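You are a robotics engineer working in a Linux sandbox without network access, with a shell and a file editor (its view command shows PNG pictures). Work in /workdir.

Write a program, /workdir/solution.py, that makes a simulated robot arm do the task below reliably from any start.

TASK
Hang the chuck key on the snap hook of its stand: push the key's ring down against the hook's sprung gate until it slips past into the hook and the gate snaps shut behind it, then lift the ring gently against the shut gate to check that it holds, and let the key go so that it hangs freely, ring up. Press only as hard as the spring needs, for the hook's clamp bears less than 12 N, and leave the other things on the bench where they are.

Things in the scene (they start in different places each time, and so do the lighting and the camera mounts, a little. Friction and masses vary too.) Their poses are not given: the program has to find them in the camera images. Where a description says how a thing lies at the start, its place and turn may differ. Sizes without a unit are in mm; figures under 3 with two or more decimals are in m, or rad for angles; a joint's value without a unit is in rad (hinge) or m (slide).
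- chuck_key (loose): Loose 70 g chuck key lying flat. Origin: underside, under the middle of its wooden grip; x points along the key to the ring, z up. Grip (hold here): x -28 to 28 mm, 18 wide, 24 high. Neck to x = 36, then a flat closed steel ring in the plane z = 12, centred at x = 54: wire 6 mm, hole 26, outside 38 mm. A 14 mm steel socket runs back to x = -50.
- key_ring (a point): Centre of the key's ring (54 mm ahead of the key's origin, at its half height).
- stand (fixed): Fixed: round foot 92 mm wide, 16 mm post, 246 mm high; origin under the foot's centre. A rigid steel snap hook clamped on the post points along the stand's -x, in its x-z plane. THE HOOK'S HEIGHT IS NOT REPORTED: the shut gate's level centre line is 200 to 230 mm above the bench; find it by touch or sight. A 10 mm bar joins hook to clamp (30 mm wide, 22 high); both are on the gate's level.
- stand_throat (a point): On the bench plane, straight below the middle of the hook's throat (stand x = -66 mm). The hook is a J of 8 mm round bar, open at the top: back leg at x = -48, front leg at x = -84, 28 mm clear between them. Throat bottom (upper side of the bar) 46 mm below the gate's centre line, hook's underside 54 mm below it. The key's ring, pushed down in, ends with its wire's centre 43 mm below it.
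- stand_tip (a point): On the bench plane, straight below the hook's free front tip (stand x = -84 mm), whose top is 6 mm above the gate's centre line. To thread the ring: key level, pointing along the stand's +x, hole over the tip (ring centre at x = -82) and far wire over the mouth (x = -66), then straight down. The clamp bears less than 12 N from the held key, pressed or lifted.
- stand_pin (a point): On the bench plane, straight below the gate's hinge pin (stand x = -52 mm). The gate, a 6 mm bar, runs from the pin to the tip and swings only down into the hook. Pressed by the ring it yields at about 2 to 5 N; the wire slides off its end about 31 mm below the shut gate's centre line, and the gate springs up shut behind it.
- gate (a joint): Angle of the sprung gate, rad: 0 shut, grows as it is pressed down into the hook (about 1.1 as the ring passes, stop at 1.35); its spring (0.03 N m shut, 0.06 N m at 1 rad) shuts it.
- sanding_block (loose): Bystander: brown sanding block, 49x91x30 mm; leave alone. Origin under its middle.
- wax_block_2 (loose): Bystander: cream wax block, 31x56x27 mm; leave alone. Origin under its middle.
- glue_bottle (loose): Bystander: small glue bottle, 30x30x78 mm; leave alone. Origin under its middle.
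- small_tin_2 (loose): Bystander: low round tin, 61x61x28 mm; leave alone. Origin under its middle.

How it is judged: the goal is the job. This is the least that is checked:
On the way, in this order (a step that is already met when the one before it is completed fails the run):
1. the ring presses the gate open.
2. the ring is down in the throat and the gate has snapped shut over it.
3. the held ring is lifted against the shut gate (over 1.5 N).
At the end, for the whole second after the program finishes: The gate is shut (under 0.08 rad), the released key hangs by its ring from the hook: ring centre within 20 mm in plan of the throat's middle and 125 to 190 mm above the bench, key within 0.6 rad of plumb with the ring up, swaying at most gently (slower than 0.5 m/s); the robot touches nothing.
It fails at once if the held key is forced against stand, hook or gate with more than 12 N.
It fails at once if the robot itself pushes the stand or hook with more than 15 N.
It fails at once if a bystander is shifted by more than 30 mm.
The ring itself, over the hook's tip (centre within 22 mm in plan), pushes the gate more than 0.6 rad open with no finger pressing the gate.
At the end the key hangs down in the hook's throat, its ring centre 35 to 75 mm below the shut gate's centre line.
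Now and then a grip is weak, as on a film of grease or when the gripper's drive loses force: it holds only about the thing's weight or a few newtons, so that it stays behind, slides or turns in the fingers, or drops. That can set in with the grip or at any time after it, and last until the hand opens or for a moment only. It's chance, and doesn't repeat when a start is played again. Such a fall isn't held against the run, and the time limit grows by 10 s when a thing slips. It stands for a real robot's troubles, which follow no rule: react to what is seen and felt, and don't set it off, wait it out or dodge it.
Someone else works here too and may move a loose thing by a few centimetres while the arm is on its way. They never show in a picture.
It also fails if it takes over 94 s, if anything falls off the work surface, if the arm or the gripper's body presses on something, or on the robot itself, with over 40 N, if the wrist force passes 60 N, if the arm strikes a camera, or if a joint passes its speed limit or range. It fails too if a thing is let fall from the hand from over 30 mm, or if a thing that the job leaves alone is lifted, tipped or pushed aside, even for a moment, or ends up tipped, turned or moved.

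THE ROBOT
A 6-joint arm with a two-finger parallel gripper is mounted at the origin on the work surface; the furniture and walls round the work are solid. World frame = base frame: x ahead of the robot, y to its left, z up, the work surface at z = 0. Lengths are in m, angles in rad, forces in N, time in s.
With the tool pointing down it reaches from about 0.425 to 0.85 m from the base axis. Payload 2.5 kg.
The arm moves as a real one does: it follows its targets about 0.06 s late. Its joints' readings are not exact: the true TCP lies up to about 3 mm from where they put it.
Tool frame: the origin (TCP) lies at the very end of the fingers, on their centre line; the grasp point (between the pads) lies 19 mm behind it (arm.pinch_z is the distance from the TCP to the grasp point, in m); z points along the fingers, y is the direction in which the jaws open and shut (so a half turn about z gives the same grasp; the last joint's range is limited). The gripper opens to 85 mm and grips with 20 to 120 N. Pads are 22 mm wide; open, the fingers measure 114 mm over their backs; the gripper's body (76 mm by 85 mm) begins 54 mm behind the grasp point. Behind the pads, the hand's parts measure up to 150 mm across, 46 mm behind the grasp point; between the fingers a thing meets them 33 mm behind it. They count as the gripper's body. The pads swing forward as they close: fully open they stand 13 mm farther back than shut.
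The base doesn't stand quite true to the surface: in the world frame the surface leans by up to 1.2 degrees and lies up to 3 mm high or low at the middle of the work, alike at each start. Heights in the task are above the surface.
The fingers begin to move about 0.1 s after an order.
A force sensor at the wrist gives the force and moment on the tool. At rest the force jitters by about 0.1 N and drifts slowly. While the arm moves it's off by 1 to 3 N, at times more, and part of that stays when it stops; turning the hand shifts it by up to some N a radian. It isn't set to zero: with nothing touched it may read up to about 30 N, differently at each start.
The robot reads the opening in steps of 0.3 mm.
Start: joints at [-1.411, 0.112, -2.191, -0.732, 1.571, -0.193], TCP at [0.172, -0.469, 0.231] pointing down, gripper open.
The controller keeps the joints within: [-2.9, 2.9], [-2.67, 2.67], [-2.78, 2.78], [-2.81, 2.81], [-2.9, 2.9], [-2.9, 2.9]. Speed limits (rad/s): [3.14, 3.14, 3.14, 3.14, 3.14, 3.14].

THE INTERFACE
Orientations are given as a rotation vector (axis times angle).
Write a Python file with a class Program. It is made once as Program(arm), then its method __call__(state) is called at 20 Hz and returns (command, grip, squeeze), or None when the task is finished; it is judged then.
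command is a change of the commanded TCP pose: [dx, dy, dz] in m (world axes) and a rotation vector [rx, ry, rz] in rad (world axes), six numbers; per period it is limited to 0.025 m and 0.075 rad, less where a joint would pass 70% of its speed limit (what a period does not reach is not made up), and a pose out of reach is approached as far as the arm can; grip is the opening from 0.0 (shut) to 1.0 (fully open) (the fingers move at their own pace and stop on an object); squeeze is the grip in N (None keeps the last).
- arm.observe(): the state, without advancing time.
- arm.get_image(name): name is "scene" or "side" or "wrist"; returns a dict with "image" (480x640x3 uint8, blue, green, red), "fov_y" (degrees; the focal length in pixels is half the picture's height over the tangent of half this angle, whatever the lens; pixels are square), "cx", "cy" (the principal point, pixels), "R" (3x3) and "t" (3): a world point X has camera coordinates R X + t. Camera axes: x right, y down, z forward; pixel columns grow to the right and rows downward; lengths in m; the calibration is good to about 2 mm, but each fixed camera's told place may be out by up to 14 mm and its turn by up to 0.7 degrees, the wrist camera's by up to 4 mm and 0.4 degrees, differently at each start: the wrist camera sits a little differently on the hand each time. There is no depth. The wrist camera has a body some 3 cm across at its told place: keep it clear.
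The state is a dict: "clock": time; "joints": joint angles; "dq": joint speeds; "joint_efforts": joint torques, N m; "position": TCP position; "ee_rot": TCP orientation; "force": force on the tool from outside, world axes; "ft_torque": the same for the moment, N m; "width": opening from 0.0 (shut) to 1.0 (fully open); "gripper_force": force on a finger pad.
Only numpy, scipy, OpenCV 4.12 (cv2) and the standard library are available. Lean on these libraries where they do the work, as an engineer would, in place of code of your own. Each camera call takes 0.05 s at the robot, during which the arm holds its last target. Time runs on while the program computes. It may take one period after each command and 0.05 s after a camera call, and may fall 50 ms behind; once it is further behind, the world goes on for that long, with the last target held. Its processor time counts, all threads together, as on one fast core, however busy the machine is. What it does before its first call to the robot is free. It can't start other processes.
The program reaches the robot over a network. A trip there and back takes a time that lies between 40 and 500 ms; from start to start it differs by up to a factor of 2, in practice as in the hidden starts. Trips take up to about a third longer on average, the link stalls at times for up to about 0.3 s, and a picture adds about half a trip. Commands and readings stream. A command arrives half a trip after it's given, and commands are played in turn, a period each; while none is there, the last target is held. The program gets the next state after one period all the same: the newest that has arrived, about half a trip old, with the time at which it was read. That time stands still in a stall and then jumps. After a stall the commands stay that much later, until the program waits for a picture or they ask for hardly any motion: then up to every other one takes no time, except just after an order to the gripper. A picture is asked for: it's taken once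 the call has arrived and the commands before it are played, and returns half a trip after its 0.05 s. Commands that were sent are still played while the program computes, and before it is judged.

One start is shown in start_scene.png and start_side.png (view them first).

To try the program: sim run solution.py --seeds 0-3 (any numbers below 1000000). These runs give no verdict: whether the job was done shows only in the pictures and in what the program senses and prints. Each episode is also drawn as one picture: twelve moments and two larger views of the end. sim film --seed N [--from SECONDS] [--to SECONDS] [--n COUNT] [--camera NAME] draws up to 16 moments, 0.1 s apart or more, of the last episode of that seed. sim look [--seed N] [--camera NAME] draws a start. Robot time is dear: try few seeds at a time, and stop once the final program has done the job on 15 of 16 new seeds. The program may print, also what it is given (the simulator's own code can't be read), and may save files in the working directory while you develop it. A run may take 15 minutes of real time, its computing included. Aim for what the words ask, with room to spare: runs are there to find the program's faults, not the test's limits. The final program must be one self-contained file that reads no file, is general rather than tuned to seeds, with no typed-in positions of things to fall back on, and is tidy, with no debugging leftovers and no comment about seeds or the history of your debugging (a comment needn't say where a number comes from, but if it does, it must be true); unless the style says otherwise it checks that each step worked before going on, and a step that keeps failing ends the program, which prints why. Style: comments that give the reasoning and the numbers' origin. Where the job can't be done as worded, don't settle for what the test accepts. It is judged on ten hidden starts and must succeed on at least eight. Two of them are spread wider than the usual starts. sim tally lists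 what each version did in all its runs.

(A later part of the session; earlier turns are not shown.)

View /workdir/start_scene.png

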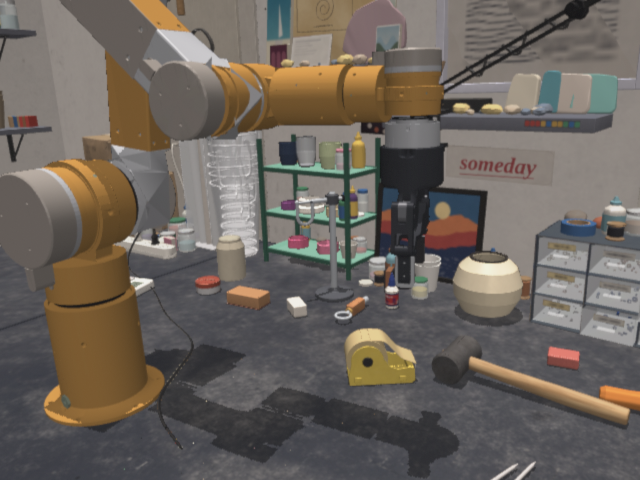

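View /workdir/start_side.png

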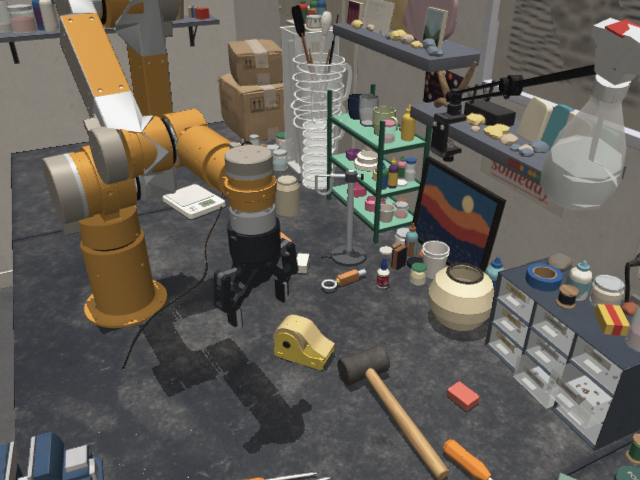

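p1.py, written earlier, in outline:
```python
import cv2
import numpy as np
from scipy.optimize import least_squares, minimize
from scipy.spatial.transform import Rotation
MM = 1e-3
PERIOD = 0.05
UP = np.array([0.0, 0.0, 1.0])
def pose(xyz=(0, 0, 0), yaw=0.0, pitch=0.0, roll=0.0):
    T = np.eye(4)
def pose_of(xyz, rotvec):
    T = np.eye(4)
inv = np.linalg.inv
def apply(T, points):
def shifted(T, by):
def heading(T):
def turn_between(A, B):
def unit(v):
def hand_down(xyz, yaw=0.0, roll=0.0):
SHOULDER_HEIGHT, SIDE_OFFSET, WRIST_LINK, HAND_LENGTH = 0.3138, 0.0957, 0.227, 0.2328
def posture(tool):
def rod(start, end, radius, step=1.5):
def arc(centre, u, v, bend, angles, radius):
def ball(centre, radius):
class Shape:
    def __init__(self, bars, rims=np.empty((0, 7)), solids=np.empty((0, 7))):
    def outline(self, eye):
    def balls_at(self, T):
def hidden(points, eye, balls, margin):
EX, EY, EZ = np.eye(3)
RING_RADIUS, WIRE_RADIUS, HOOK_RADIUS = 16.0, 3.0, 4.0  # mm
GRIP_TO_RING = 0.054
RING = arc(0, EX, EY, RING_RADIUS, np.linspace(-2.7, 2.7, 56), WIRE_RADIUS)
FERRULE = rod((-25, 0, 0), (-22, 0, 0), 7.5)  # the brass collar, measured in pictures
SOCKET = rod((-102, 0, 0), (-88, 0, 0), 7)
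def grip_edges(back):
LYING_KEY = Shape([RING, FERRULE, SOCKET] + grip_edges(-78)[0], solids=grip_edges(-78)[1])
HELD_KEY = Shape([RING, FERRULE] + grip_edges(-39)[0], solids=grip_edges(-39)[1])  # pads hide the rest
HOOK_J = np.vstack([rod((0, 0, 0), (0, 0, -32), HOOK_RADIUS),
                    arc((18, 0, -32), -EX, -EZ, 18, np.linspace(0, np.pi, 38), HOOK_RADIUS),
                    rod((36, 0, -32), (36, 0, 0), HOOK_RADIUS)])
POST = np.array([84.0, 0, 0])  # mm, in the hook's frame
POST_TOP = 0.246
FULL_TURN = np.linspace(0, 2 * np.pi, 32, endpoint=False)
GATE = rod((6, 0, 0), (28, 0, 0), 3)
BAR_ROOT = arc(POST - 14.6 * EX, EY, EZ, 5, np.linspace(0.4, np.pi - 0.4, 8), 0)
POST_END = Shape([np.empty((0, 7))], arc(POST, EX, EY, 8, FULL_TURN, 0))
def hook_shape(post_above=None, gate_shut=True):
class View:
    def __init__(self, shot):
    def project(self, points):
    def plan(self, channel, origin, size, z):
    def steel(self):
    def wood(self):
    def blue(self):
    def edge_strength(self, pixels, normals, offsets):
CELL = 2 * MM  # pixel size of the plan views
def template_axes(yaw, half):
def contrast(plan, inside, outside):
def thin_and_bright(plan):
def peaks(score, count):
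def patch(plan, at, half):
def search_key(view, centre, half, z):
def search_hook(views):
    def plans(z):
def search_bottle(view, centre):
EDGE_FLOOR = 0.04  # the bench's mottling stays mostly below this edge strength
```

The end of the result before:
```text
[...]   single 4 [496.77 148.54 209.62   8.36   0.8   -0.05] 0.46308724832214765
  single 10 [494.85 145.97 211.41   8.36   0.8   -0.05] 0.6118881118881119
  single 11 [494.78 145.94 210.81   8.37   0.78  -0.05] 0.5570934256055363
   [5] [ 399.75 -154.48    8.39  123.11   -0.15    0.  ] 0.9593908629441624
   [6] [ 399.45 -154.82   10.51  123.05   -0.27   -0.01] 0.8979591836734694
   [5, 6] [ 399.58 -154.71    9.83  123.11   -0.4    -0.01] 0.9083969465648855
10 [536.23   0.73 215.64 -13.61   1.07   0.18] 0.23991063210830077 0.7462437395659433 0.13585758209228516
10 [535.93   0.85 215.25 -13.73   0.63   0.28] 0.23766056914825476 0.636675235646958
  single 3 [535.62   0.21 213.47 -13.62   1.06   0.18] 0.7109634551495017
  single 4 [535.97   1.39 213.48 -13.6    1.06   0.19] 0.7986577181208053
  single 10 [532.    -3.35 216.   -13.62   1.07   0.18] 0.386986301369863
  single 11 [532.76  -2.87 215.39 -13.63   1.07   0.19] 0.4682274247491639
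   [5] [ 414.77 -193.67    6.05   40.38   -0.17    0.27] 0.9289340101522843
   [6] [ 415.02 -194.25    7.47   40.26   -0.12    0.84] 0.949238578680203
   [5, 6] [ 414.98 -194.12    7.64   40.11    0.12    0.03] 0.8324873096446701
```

```bash
cd /workdir; cat > p2.py <<'E'


# ---------------------------------------------------------------------------------- planning

JOINT_6_RANGE = 2.84  # the controller stops at 2.9
# The elbow reaches its limit when the first wrist joint is 0.129 m from the shoulder.
FOLD_LIMIT = 0.16
JAW_GAP = 0.036  # the 18 mm grip, plus 9 mm a side for the camera's error
# The fingertips end this far below the key's middle, so 12 - 5 = 7 mm above the bench.
GRASP_DEPTH = 0.005
THREAD_X = 2.0  # mm: the ring's centre at stand x = -82


def within_reach(tool):
    """The elbow keeps off its limit, the wrist off the base, the bench and its singularity."""
    radius, height, q5, q6 = posture(tool)
    return (np.hypot(radius, height - SHOULDER_HEIGHT) > FOLD_LIMIT and radius > 0.15 and height > 0.17
            and 0.55 < q5 < np.pi - 0.55 and abs(q6) < JOINT_6_RANGE)


def hand_gap(tool, obstacles):
    """Least distance between the hand (jaws at JAW_GAP) and balls (x, y, z, radius)."""
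    # Boxes (half x, half y, from, to behind the TCP): fingers, two stages of links, body.
    # The stages' widths are estimates between the fingers' backs and the hand's widest part.
    boxes = [(0.014, JAW_GAP / 2 + 0.015, 0, 0.040), (0.020, 0.052, 0.040, 0.065),
             (0.020, 0.070, 0.065, 0.120), (0.040, 0.043, 0.073, 0.280)]
    local = apply(inv(tool), obstacles[:, :3])
    gaps = [np.linalg.norm(np.maximum(abs(local + [0, 0, (a + b) / 2]) - [x, y, (b - a) / 2], 0), axis=1)
            for x, y, a, b in boxes]
    gaps.append(np.linalg.norm(local - [0.080, -0.019, -0.142], axis=1) - 0.025)  # the camera, as told
    wrist = apply(tool, [0, 0, -HAND_LENGTH])
    for back in np.arange(0, WRIST_LINK, 0.03):  # the wrist link, taken as level and 90 mm thick
        gaps.append(np.linalg.norm(obstacles[:, :3] - wrist + back * unit(wrist * [1, 1, 0]), axis=1) - 0.045)
    return (np.min(gaps, axis=0) - obstacles[:, 3]).min()


def backed(tool, distance):
    return tool @ pose([0, 0, -distance])


def plan_grasp(key, obstacles):
    """Tool pose for gripping the lying key: upright, unless something tall stands close by."""
    middle = apply(key, [-GRIP_TO_RING, 0, 0])
    options = []
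    for lean in (0, 0.15, -0.15, 0.3, -0.3):
        for tilt in (0, 0.3, -0.3, 0.55, -0.55):
            tool = pose(middle, heading(key), tilt) @ hand_down([0, 0, 0], 0, lean) @ pose([0, 0, GRASP_DEPTH])
            tool = shifted(tool, UP * (abs(lean) * JAW_GAP / 2 + abs(tilt) * 0.011))  # the pads' low corner
            # Joint 6 misses a sector of 0.6 rad. There the closing pads turn the key the rest.
            q6 = posture(tool)[3]
            tool = tool @ pose(yaw=np.clip(q6, -JOINT_6_RANGE + 0.01, JOINT_6_RANGE - 0.01) - q6)
            radius, height = posture(tool)[:2]
            if np.hypot(radius, height - SHOULDER_HEIGHT) > FOLD_LIMIT - 0.01 and radius > 0.13:
                gap = min(hand_gap(backed(tool, d), obstacles) for d in np.arange(0, 0.27, 0.03))
                # Up to 6 mm of room counts most; a tilted grip has to be redone before threading.
                options.append((min(gap, 0.006) / MM - 3 * abs(lean) - 8 * abs(tilt), gap, tool))
                if lean == tilt == 0 and gap > 0.006:
                    return tool, gap
    if not options:
        return None, -np.inf
    _, gap, tool = max(options, key=lambda option: option[0])
    return tool, gap


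def ring_gaps(centre, normal):
    """Room (mm) between the ring and each point of the hook's J; in the hook's frame."""
    d = HOOK_J[:, :3] - centre
    along = d @ normal
    across = np.sqrt(np.maximum((d ** 2).sum(axis=1) - along ** 2, 0))
    return np.hypot(across - RING_RADIUS, along) - WIRE_RADIUS - HOOK_RADIUS


def ring_in_throat(slant, pitch, room=None):
    """Pose of the key in the hook's frame with its ring round the J, and the ring's room (mm).

    The ring is centred on the bar where the bar runs most nearly square to it or, if `room`
    is given, slid down from there until only that much room is left.
    """
    key = pose(yaw=slant, pitch=-pitch)
    normal = key[:3, 2]
    angle = np.arctan2(-normal[0], normal[2])
    centre = np.array([18 - 17.5 * np.cos(angle), 0, -32 - 17.5 * np.sin(angle)])
    if room is not None:
        centre = minimize(lambda c: c[2] + 0.02 * np.sum((c - centre) ** 2), centre, method="SLSQP",
                          bounds=[(c - 9, c + 9) for c in centre],
                          constraints={"type": "ineq", "fun": lambda c: ring_gaps(c, normal) - room}).x
    return shifted(key, centre * MM), ring_gaps(centre, normal).min()


def plan_swing(hook):
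    """Slant (from above) and final pitch of the key that bring it closest to hanging."""
    grip = inv(hand_down([-GRIP_TO_RING, 0, -GRASP_DEPTH]))
    best = (-np.inf, None)
    for slant in np.radians([s * a for a in range(30, 91, 3) for s in (1, -1)]):
        for pitch in np.radians(np.arange(0, 70.1, 2.5)):
            key, room = ring_in_throat(slant, pitch)
            # 4 mm is several times the error of ring against hook in one picture.
            if room < 4.0 or not within_reach(hook @ key @ inv(grip)):
                break
            merit = -apply(key, [-GRIP_TO_RING, 0, 0])[2] / MM + 2 * room  # a low grip, and room
            if merit > best[0]:
                best = (merit, (slant, pitch))
    return best[1]


# ----------------------------------------------------------------------------------- program

class Failure(Exception):
    """A step cannot be done; the program stops and says why."""


class Slipped(Exception):
    """The key is no longer where it was gripped."""


OPEN_WIDTH = 0.085
SQUEEZE = 100.0  # the pads must bear the gate's push, up to 5 N, on a lever of 60 mm
TRAVEL_HEIGHT = 0.285  # fingertips and key pass above the 246 mm post
# Places to look from. Together they cover the part of the bench that the arm works on. The two
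# rolled ones converge on the middle and also show how the force sensor's offset turns.
SURVEY = [hand_down([0.45, -0.26, 0.33]), hand_down([0.49, -0.05, 0.38], 0, 0.25),
          hand_down([0.49, 0.12, 0.38], 0, -0.25)]


class Program:
    """Each step is a generator that yields one command per period."""

    def __init__(self, arm):
        self.arm = arm
        self.state = arm.observe()
        self.fresh = True  # False while the link stalls
        self.target = self.tool()  # the commanded pose
        self.opening, self.squeeze = 1.0, SQUEEZE
        self.free_readings = []  # (orientation, force) with nothing touched
        self.offset_in_tool = np.zeros(3)
        self.hook = self.post_above = self.slant = self.pitch = None
        self.key = None  # where it lies
        self.home = None  # a clear place on the bench: where it lay when first gripped
        self.grip = None  # the key's pose in the tool's frame
        self.holding = False
        self.steps = self.run()

    def __call__(self, state):
        self.fresh = state["clock"] > self.state["clock"]
        self.state = state
        try:
            return next(self.steps), self.opening, self.squeeze
        except StopIteration:
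            return None
        except Failure as why:
            self.say(f"stopped: {why}")
            return None

    def say(self, text):
        print(f"[{self.state['clock']:5.1f} s] {text}")

    # ---- sensing

    def tool(self):
        return pose_of(self.state["position"], self.state["ee_rot"])

    def force(self):
        """Wrist force without the part of the sensor's offset that turns with the hand."""
        return self.state["force"] - self.tool()[:3, :3] @ self.offset_in_tool

    def mean_force(self, periods=4):
        readings = []
        while len(readings) < periods:
            yield np.zeros(6)
            if self.fresh:
                readings.append(self.force())
        return np.mean(readings, axis=0)

    def note_free_reading(self):
        """Fit force = R * offset_in_tool + constant to the readings taken with nothing touched."""
        force = yield from self.mean_force(3)
        R = self.tool()[:3, :3]
        self.free_readings.append((R, force + R @ self.offset_in_tool))
        A = np.vstack([np.c_[R, np.eye(3)] for R, _ in self.free_readings])
        b = np.concatenate([f for _, f in self.free_readings])
        self.offset_in_tool = np.linalg.lstsq(A, b, rcond=0.02)[0][:3]

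    def look(self):
        view = View(self.arm.get_image("wrist"))
        self.state = self.arm.observe()
        return view

    # ---- moving

    def command(self, target):
        change = np.r_[target[:3, 3] - self.target[:3, 3], turn_between(self.target, target)]
        self.target = target
        return change

    def wait(self, seconds):
        for _ in range(round(seconds / PERIOD)):
            yield np.zeros(6)

    def settle(self):
        """Wait until the arm stands still at its target (or, pressing on something, near it)."""
        still = 0
        for tick in range(30):
            yield np.zeros(6)
            there = np.linalg.norm(self.state["position"] - self.target[:3, 3]) < 1.5 * MM or tick > 12
            if self.fresh:
                still = still + 1 if there and abs(self.state["dq"]).max() < 0.015 else 0
            if still >= 2 and tick >= 3:
                return

    def follow(self, path, seconds, ramp, blocked=None):
        """Run through path(0..1) at an even pace, with smooth ramps: the arm is springy.

        Stops early, and returns True, when blocked() does.
        """
        pace = np.convolve(np.ones(max(1, int(np.ceil(seconds / PERIOD)))), np.hanning(round(ramp / PERIOD) + 2)[1:-1])
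        for share in np.cumsum(pace) / pace.sum():
            while blocked and not self.fresh:  # no news from the force sensor, so no further step
                yield np.zeros(6)
            if self.holding and self.state["width"] * OPEN_WIDTH < 0.008 and blocked:
                raise Slipped("it has fallen out of the fingers")
            if blocked and blocked():
                return True
            yield self.command(path(share))
        return False

    def move(self, goal, speed=0.3, blocked=None, ramp=0.5, settle=True):
        """Straight line to `goal`, turning the way round that keeps joint 6 in its range."""
        start, turn = self.target, turn_between(self.target, goal)
        line = goal[:3, 3] - start[:3, 3]

        def path(share):
            T = pose_of([0, 0, 0], share * turn) @ start
            T[:3, 3] = start[:3, 3] + share * line
            return T

        if abs(np.diff([posture(path(share))[3] for share in np.linspace(0, 1, 9)])).max() > np.pi:
            turn = turn - 2 * np.pi * unit(turn)
        seconds = max(np.linalg.norm(line) / speed, np.linalg.norm(turn) / 1.3)  # 1.5 rad/s is the limit
        stopped = yield from self.follow(path, seconds, ramp, blocked)
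        if stopped:
            yield self.command(self.tool())  # take back what was already on its way
        if settle:
            yield from self.settle()
        return stopped

    def travel(self, goal):
        """Move in free air, then take the arm's own reading as the commanded pose."""
        yield from self.move(goal)
        self.target = self.tool()

    def feel(self, goal, speed, limit):
        """Move until the force has changed by `limit`; True if that stopped it."""
        rest = yield from self.mean_force(2)
        return (yield from self.move(goal, speed, lambda: np.linalg.norm(self.force() - rest) > limit, 0.3))

    def rise(self):
        """Back out along the fingers, the way the hand came in, up to the travel height."""
        climb = TRAVEL_HEIGHT - self.target[2, 3]
        if climb > 0:
            yield from self.move(backed(self.target, climb / -self.target[2, 2]), settle=False)

    def set_jaws(self, gap, seconds):
        self.opening, self.holding = gap / OPEN_WIDTH, False
        yield from self.wait(seconds)

    # ---- finding things

    def survey(self):
        views = []
        for place in SURVEY:
            yield from self.travel(place)
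            yield from self.note_free_reading()
            views.append(self.look())
        _, self.key = max((search_key(view, view.eye - [0.06, 0, 0], 0.3, 0.012) for view in views[:2]),
                          key=lambda found: found[0])
        # If the two middle views disagree (the stand is out of one of them), try each with less.
        guesses = (search_hook(subset) for subset in (views[1:], views[:2], views[2:]))
        for score, rough in guesses:
            if score < 0.3:
                continue
            close = []
            for side in (0.07, -0.07):  # a stereo pair across the hook, which also shows the J
                place = hand_down(apply(rough, [-0.016, side - 0.019, 0]), heading(rough))
                place[2, 3] = TRAVEL_HEIGHT + 0.005
                yield from self.travel(place)
                close.append(self.look())
            self.hook, self.post_above, support = measure_hook(close, rough)
            if support > 0.36:
                break
        else:
            raise Failure("the hook was not found")
        swing = plan_swing(self.hook)
        if swing is None:
            raise Failure("the hook is out of reach")
        self.slant, self.pitch = swing
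        self.say(f"hook at {np.round(self.hook[:3, 3], 3)}, heading {heading(self.hook):.2f} (support {support:.2f}); "
                 f"slant {np.degrees(self.slant):.0f}, swing {np.degrees(self.pitch):.0f} degrees")

    def obstacles(self, view):
        """Balls that fill the stand and, if it is near the key, the glue bottle."""
        post = apply(self.hook, POST * MM)
        balls = [[*post[:2], z, 0.010] for z in np.arange(0, POST_TOP, 0.01)] + [[*post, 0.02]]
        balls += [[*point, 0.005] for point in apply(self.hook, np.vstack([HOOK_J, rod((0, 0, 0), POST, 0)])[::4, :3] * MM)]
        for place in search_bottle(view, self.key[:3, 3]):
            balls += [[*place, z, 0.015] for z in (0.015, 0.03, 0.045, 0.063)]
        return np.array(balls)

    def measure_key(self, view):
        """Update the lying key's pose; returns how far its ends have moved, or None if unseen."""
        score, rough = search_key(view, self.key[:3, 3], 0.13, self.key[2, 3])
        if score < 0.25:
            return None
        key, support = fit_shape(LYING_KEY, [view], rough, np.array([5 * MM, 5 * MM, 8 * MM, 0.015, 0.02, 0.08]), 8)
        if support < 0.5:
            return None
        ends = [[0, 0, 0], [-0.1, 0, 0]]
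        moved = np.linalg.norm((apply(key, ends) - apply(self.key, ends))[:, :2], axis=1).max()
        self.key = key
        return moved

    def find_key(self):
        """Look for the key from above, nearest place first. Returns the view that shows it."""
        yield from self.rise()
        places = SURVEY[:1] + [hand_down([x, y, 0.36]) for x, y in ((0.47, -0.05), (0.47, 0.17), (0.38, -0.42))]
        for place in sorted(places, key=lambda place: np.linalg.norm(place[:2, 3] - self.target[:2, 3])):
            yield from self.travel(place)
            view = self.look()
            score, key = search_key(view, view.eye - [0.06, 0, 0], 0.33, 0.012)
            if score > 0.35:
                self.key = key
                return view
        raise Failure("the key is nowhere to be seen")

    # ---- gripping

    def reach_for_key(self, view):
        """Bring the open fingers round the key's grip. False if the key has to be found anew.

        Somebody may move the key, so each stage looks again and starts over if it has moved.
        """
        stages = [(0.10, 0.02), (0.035, 0.008), (0.0, 0.004)]  # (height over the grasp, allowed move)
        stage = 0
        for _ in range(10):
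            if stage < 2:
                obstacles = self.obstacles(view)
            tool, gap = plan_grasp(self.key, obstacles)
            if gap < -0.006:  # the boxes round the hand are generous by about this much
                raise Failure("the key lies where the hand cannot get at it")
            height, allowed = stages[stage]
            if stage == 2:
                if (yield from self.feel(tool, 0.04, 6.0)):
                    self.say("the fingers met something on the way down")
                    allowed = -1
            else:
                goal = backed(tool, height)
                if stage == 0 and min(hand_gap(pose(shift) @ T, obstacles) for T, shift in self.sweep(goal)) < 0.02:
                    yield from self.rise()
                    yield from self.move(backed(tool, (TRAVEL_HEIGHT - tool[2, 3]) / -tool[2, 2]), settle=False)
                yield from self.travel(goal)
                if stage == 0:
                    yield from self.note_free_reading()
            view = self.look()
            moved = self.measure_key(view)
            if moved is None:
                return False
            if moved < allowed and stage == 2:
                return True
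            if moved < allowed:
                stage += 1
            else:
                self.say(f"the key is {moved / MM:.0f} mm from where it was seen")
                if stage:
                    yield from self.move(backed(self.target, 0.10 - height), settle=False)
                stage = 0
        return False

    def sweep(self, goal):
        """The hand in its present and its final orientation at points along the line to `goal`."""
        line = goal[:3, 3] - self.target[:3, 3]
        for share in np.linspace(0, 1, 8):
            yield self.target, share * line
            yield goal, (share - 1) * line

    def close_on_key(self):
        """Close the jaws and measure how the key sits in them."""
        before = inv(self.tool()) @ self.key
        self.opening, self.squeeze = 0.0, SQUEEZE
        yield from self.wait(0.3)
        for _ in range(30):
            if self.state["gripper_force"] > 0.8 * SQUEEZE:
                break
            yield np.zeros(6)
        self.holding = True
        yield from self.wait(0.1)
        if not 0.011 < self.state["width"] * OPEN_WIDTH < 0.021:  # 18 mm, less what the pads give
            raise Slipped(f"the jaws stopped at {self.state['width'] * OPEN_WIDTH / MM:.0f} mm")
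        # The pads centre the key and square it up; its tilt and its place along them remain.
        middle = apply(before, [-GRIP_TO_RING, 0, 0]) * [1, 0, 1]
        guess = pose(middle, 0, -np.arcsin(before[2, 0]), np.pi) @ pose([GRIP_TO_RING, 0, 0])
        view = self.look()
        key, support = fit_shape(HELD_KEY, [view], self.tool() @ guess,
                                 np.array([4 * MM, 4 * MM, 4 * MM, 0.005, 0.005, 0.02]), 20)
        if support < 0.5:
            raise Slipped("it does not sit square in the jaws")
        self.grip = self.first_grip = inv(self.tool()) @ key

    def check_grip(self, view):
        """Update the key's pose in the hand; it may give a little under load, but not slip."""
        if self.state["width"] * OPEN_WIDTH < 0.008:
            raise Slipped("it has fallen out of the fingers")
        key, support = fit_shape(HELD_KEY, [view], self.tool() @ self.grip,
                                 np.array([1.5 * MM, 0.5 * MM, 0.5 * MM, 0.003, 0.05, 0.005]), 6,
                                 hook_shape().balls_at(self.hook), pose([-GRIP_TO_RING, 0, 0]))
        if support < 0.42:
            raise Slipped("it has moved far in the fingers")
        self.grip = inv(self.tool()) @ key
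        moved = np.linalg.norm((self.grip - self.first_grip)[:3, 3])
        if moved > 0.006:
            raise Slipped(f"its ring has moved {moved / MM:.0f} mm in the fingers")
        if self.state["gripper_force"] < 0.3 * SQUEEZE:
            raise Slipped("the gripper has lost its force")

    def pick(self, view):
        yield from self.set_jaws(JAW_GAP, 0)
        for _ in range(3):
            if (yield from self.reach_for_key(view)):
                break
            view = yield from self.find_key()
        else:
            raise Failure("could not get the fingers round the key")
        yield from self.close_on_key()
        if self.home is None:
            self.home = self.tool() @ self.grip
        yield from self.move(backed(self.target, 0.025), 0.1)
        self.check_grip(self.look())
        if abs(self.grip[2, 0]) > 0.15:
            raise Slipped("it had to be gripped at a tilt")

    def put_down(self):
        """Lay the key back on the bench and open the hand, so that it can be gripped afresh."""
        if self.state["width"] * OPEN_WIDTH > 0.008 and self.grip is not None:
            ...
        yield from self.set_jaws(JAW_GAP, 0.5)

    # ---- hanging

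    def hand_for(self, key_in_hook):
        return self.hook @ key_in_hook @ inv(self.grip)

    def threading(self, height):
        """Tool pose that holds the level ring round the tip, `height` mm above the gate."""
        return self.hand_for(pose(np.array([THREAD_X, 0, height]) * MM, self.slant))

    def track(self, spread, reach, gate_shut=True):
        """Measure the key in the hand and the hook's place from one picture."""
        view = self.look()
        self.check_grip(view)
        hook, support = fit_shape(hook_shape(self.post_above, gate_shut), [view], self.hook,
                                  np.r_[np.array(spread) * MM, 1e-3, 1e-3, 1e-3], reach,
                                  HELD_KEY.balls_at(self.tool() @ self.grip))
        if support > 0.3:
            self.hook = hook
        return support > 0.3

    def thread(self):
        """Carry the key to the hook and press its ring past the gate."""
        yield from self.rise()
        above = self.threading(0)
        above[2, 3] = TRAVEL_HEIGHT
        yield from self.move(above, settle=False)
        yield from self.travel(self.threading(40))
        if not self.track((4, 4, 1), 14):
            raise Failure("the hook is not where it was measured")
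        yield from self.move(self.threading(15), 0.1)  # the tip's top is at 6 mm, the wire 3 mm thick
        self.track((1.5, 1.5, 0.7), 5)
        # The gate takes up to 5 N and the clamp bears 12. The wire leaves the gate at -31 mm and
        # would land on the throat at -43. The pause shows whether the grip bears the gate's push.
        for depth in (-8, -38):
            if (yield from self.feel(self.threading(depth), 0.02, 7.5)):
                raise Failure("the ring met something harder than the gate")
            self.check_grip(self.look())

    def pull_on_gate(self):
        """Lift the ring against the gate. True if the gate is shut above it and holds."""
        # The wire meets the gate at -6 mm (two radii of 3 mm).
        if (yield from self.feel(self.threading(-10), 0.03, 5.0)):
            self.say("the ring was stopped early on its way up")
        rest = yield from self.mean_force(6)

        def pull():
            return rest[2] - self.force()[2]

        yield from self.follow_up(pull)
        held = rest[2] - (yield from self.mean_force(8))[2]
        height = (inv(self.hook) @ self.tool() @ self.grip)[2, 3] / MM
        self.say(f"lifted against the gate with {held:.1f} N, ring at {height:.1f} mm")
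        return held > 2.5

    def follow_up(self, pull):
        start = self.target
        yield from self.follow(lambda share: shifted(start, UP * 0.010 * share), 5.0, 0.1, lambda: pull() > 3.0)

    def swing_down(self):
        """Turn the key about its ring towards plumb and rest the ring on the hook."""
        yield from self.feel(self.hand_for(ring_in_throat(self.slant, 0)[0]), 0.04, 7.5)
        self.track((1, 1, 1), 4)
        pitches = np.linspace(0, self.pitch, int(np.ceil(self.pitch / 0.3)) + 1)
        for a, b in zip(pitches, pitches[1:]):
            yield from self.move(self.hand_for(ring_in_throat(self.slant, a)[0]), 0.03, ramp=0.15, settle=False)
            rest = self.force()
            stopped = yield from self.follow(
                lambda share: self.hand_for(ring_in_throat(self.slant, a + share * (b - a))[0]),
                (b - a) / 0.35, 0.5, lambda: np.linalg.norm(self.force() - rest) > 5.0)
            yield from self.settle()
            self.track((1.5, 1.5, 1.5), 6)
            if stopped:
                self.say("the ring touched during the swing")
        yield from self.move(self.hand_for(ring_in_throat(self.slant, self.pitch)[0]), 0.03, ramp=0.15, settle=False)
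        yield from self.feel(self.hand_for(ring_in_throat(self.slant, self.pitch, 0.5)[0]), 0.006, 2.0)

    def let_go(self):
        yield from self.set_jaws(0.06, 0.5)
        yield from self.move(backed(self.target, 0.08), 0.15)
        self.look()
        yield from self.wait(3)
        self.look()

    def run(self):
        yield from self.survey()
        view = yield from self.find_key()
        try:
            yield from self.pick(view)
            yield from self.thread()
            yield from self.pull_on_gate()
            yield from self.swing_down()
        except Slipped as why:
            raise Failure(why)
        yield from self.let_go()
E
cat > dbg.py <<'E'

# ======== dev wrapper
import pickle as _pk
_fit=fit_shape; _LOG=dict(st=[],fits=[],views=[],marks=[],say=[]); _P=[None]
def fit_shape(shape,views,start,spread,reach,blockers=None,pivot=np.eye(4)):
    T,q=_fit(shape,views,start,spread,reach,blockers,pivot)
    n='lying' if shape is LYING_KEY else 'held' if shape is HELD_KEY else 'end' if shape is POST_END else 'hook'
    _LOG['fits'].append((_P[0].state['clock'],n,views[-1].idx,start,T,q,shape.outline(apply(inv(T),views[-1].eye))[0],_P[0].tool(),_P[0].hook))
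    return T,q
class _Arm:
    def __init__(s,a): s.a=a
    def observe(s): return s.a.observe()
    def get_image(s,n):
        im=s.a.get_image(n); _LOG['views'].append(im); return im
_V=View
class View(_V):
    def __init__(s,shot): super().__init__(shot); s.idx=len(_LOG['views'])-1
_Prog=Program
class Program(_Prog):
    def __init__(s,arm):
        _P[0]=s; super().__init__(_Arm(arm)); s.id=int(abs(s.state['force'][0])*1e5)
    def __call__(s,st):
        try: r=super().__call__(st)
        except Exception:
            import traceback; print(traceback.format_exc()); r=None
        g=s.steps; names=[]
        while g is not None and getattr(g,'gi_frame',None): names.append(g.gi_code.co_name); g=g.gi_yieldfrom
        _LOG['st'].append((st,s.force(),s.target,'/'.join(names[1:]),s.hook,s.grip))
        if r is None:
            print('id',s.id); _pk.dump(_LOG,open('data/r_%d.pkl'%s.id,'wb'))
        return r
E
cat > go.sh <<'E'
#!/bin/bash
cat p1.py p2.py > solution.py; cat solution.py dbg.py > dev.py
sim run dev.py --seeds $1 > out.txt
python3 - <<'P'
import re,os
s=None
for l in open('out.txt'):
    m=re.match(r'seed (\d+):',l)
    if m: s=m[1]
    m=re.match(r'\s+id (\d+)',l)
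    if m: os.rename(f'data/r_{m[1]}.pkl',f'data/r{s}.pkl')
    else: print(l.rstrip().replace("(forces smoothed over 0.04 s; joint_speed as a share of its limit)",""))
P
E
chmod +x go.sh
cat > an.py <<'E'
import sys,pickle
from p1 import *
np.set_printoptions(precision=1,suppress=True,linewidth=200)
def show(T): return np.r_[T[:3,3]*1000,np.degrees(Rotation.from_matrix(T[:3,:3]).as_euler('ZYX'))]
L=pickle.load(open(f'data/r{sys.argv[1]}.pkl','rb'))
if sys.argv[2]=='fits':
    ims={}
    for t,n,i,s,T,q,pts,tool,hook in L['fits']:
        print(f'{t:5.1f} v{i} {n:5s} q={q:.2f}',show(inv(tool)@T if n=='held' else T),'d',(T-s)[:3,3]*1e3, show(inv(hook)@T) if n=='held' else '')
        ims.setdefault(i,{})[n]=(T,pts,t)
    out=[];a=int(sys.argv[3]) if len(sys.argv)>3 else 0
    for i in range(a,len(L['views'])):
        v=View(L['views'][i]);im=L['views'][i]['image'].copy()
        for n,(T,pts,t) in ims.get(i,{}).items():
            for p in v.project(apply(T,pts)): cv2.circle(im,tuple(np.round(p*8).astype(int)),4,(0,0,255) if n=='hook' else (0,200,0),-1,shift=3)
        im=im[:400,100:600].copy();cv2.putText(im,str(i),(5,25),0,.9,(0,255,255),2);out.append(im)
    out=out[:16];out+=[0*out[0]]*(-len(out)%4)
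    cv2.imwrite('m.png',np.vstack([np.hstack(out[i:i+4]) for i in range(0,len(out),4)]))
else:
    a,b=float(sys.argv[2]),float(sys.argv[3]);k=int(sys.argv[4]) if len(sys.argv)>4 else 1;f0=None
    for st,f,tg,n,hook,grip in [r for r in L['st'] if a<=r[0]['clock']<=b][::k]:
        if f0 is None:f0=f
        tool=pose_of(st['position'],st['ee_rot'])
        print(f"{st['clock']:.2f}",show(inv(hook)@tool@grip)[:5] if grip is not None else st['position']*1e3,'F',f-f0,'e',(tg-tool)[:3,3]*1e3,f"w{st['width']*85:.1f} g{st['gripper_force']:.0f}",n)
E
./go.sh 0; python3 an.py 0 fits 5
```

```text
seed 0: ran (48.06 s, 0.84 s of it while the program computed)
  peaks : {'wrist_N': 4.94, 'joint_speed': 0.39}
  printed:
    [  8.7 s] hook at [0.509 0.072 0.216], heading 0.17 (support 0.78); slant 39, swing 58 degrees
    [ 30.7 s] lifted against the gate with 3.4 N, ring at -7.7 mm
seed 0 drawn, picture: /workdir/pics/film_23_0.png
1 run
  8.7 v4 hook  q=0.79 [509.2  72.  216.1   9.9   0.2   0.4] d [-0.1 -1.5 -2.9] 
  8.7 v4 end   q=0.44 [510.1  71.3 241.1   9.9   0.2   0.4] d [ 0.8 -0.5 -4.9] 
  8.7 v4 hook  q=0.78 [509.2  71.9 216.1   9.8   0.4   0.5] d [ 0.  -0.1 -0.1] 
 12.4 v6 lying q=0.92 [ 505.2 -235.4    7.4  -99.5   -0.4   -0. ] d [-0.4 -1.1 -4.6] 
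 13.5 v7 lying q=0.95 [ 504.6 -235.9    8.9  -99.4   -0.3   -0.3] d [-0.6 -0.4  1.5] 
 15.2 v8 lying q=0.93 [ 504.4 -236.     9.2  -99.5   -0.4   -0.1] d [-0.2 -0.2  0.3] 
 15.9 v9 held  q=0.91 [ 54.3   0.9  -3.4   1.6   0.4 179.9] d [-1.   0.1  0.4] [ -55.8 -304.8 -203.2 -110.9   -0.5    9.2]
 16.9 v10 held  q=0.92 [ 54.3   1.   -3.3   1.7   0.3 179.9] d [-0.   0.  -0.1] [ -60.3 -302.9 -179.4 -111.    -0.4    9. ]
 21.8 v11 held  q=0.88 [ 54.4   1.   -3.6   1.7   0.5 179.9] d [0.1 0.1 0.3] [ 2.4 -0.2 40.2 39.  -0.2  0.1]
 21.8 v11 hook  q=0.68 [509.5  70.3 216.    9.8   0.4   0.5] d [ 0.3 -1.6 -0. ] 
 22.8 v12 held  q=0.88 [ 54.5   0.9  -3.7   1.7   0.5 179.9] d [0.  0.1 0.1] [ 2.1  0.3 15.5 39.  -0.1 -0.1]
 22.8 v12 hook  q=0.74 [509.5  70.1 215.9   9.8   0.4   0.5] d [ 0.  -0.2 -0.1] 
 24.7 v13 held  q=0.90 [ 54.6   1.   -4.5   1.7   1.3 179.9] d [ 0.1 -0.   0.8] [ 1.8  0.2 -7.1 39.  -0.8 -0. ]
 27.2 v14 held  q=0.85 [ 54.4   0.9  -2.5   1.7  -0.7 179.8] d [-0.2 -0.1 -2. ] [  1.8   0.1 -39.6  39.1   2.   -0. ]
 32.0 v15 held  q=0.88 [ 54.5   0.9  -3.3   1.7   0.1 179.8] d [0.1 0.  0.8] [  0.6   0.2 -30.9  39.   -0.8  -0.1]
 32.0 v15 hook  q=0.78 [509.8  69.6 215.3   9.8   0.4   0.5] d [ 0.3 -0.5 -0.6] 
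 33.7 v16 held  q=0.78 [ 54.5   1.2  -3.4   1.7   0.1 179.8] d [ 0.2 -0.1  0.1] [  1.1   0.1 -34.9  39.  -14.5  -0.1]
 33.7 v16 hook  q=0.78 [509.7  69.6 214.9   9.8   0.4   0.5] d [-0.1 -0.  -0.4] 
 35.4 v17 held  q=0.70 [ 54.5   1.2  -2.8   1.7  -0.4 179.8] d [ 0.2  0.2 -0.5] [  2.2   0.1 -39.1  39.  -28.2  -0.1]
 35.4 v17 hook  q=0.40 [511.1  70.1 214.6   9.8   0.4   0.5] d [ 1.4  0.5 -0.3] 
 37.2 v18 held  q=0.68 [ 54.4   1.   -2.2   1.7  -1.  179.8] d [ 0.1  0.3 -0.5] [  4.2   0.3 -42.5  39.1 -42.6  -0.1]
 37.2 v18 hook  q=0.75 [511.3  70.2 215.2   9.8   0.4   0.5] d [0.2 0.1 0.6] 
 38.9 v19 held  q=0.73 [ 54.3   1.   -1.8   1.7  -1.5 179.8] d [ 0.2  0.2 -0.4] [  7.1   0.3 -45.6  39.  -57.1  -0.1]
 38.9 v19 hook  q=0.82 [511.5  69.9 215.7   9.9   0.4   0.5] d [ 0.2 -0.2  0.5]
```

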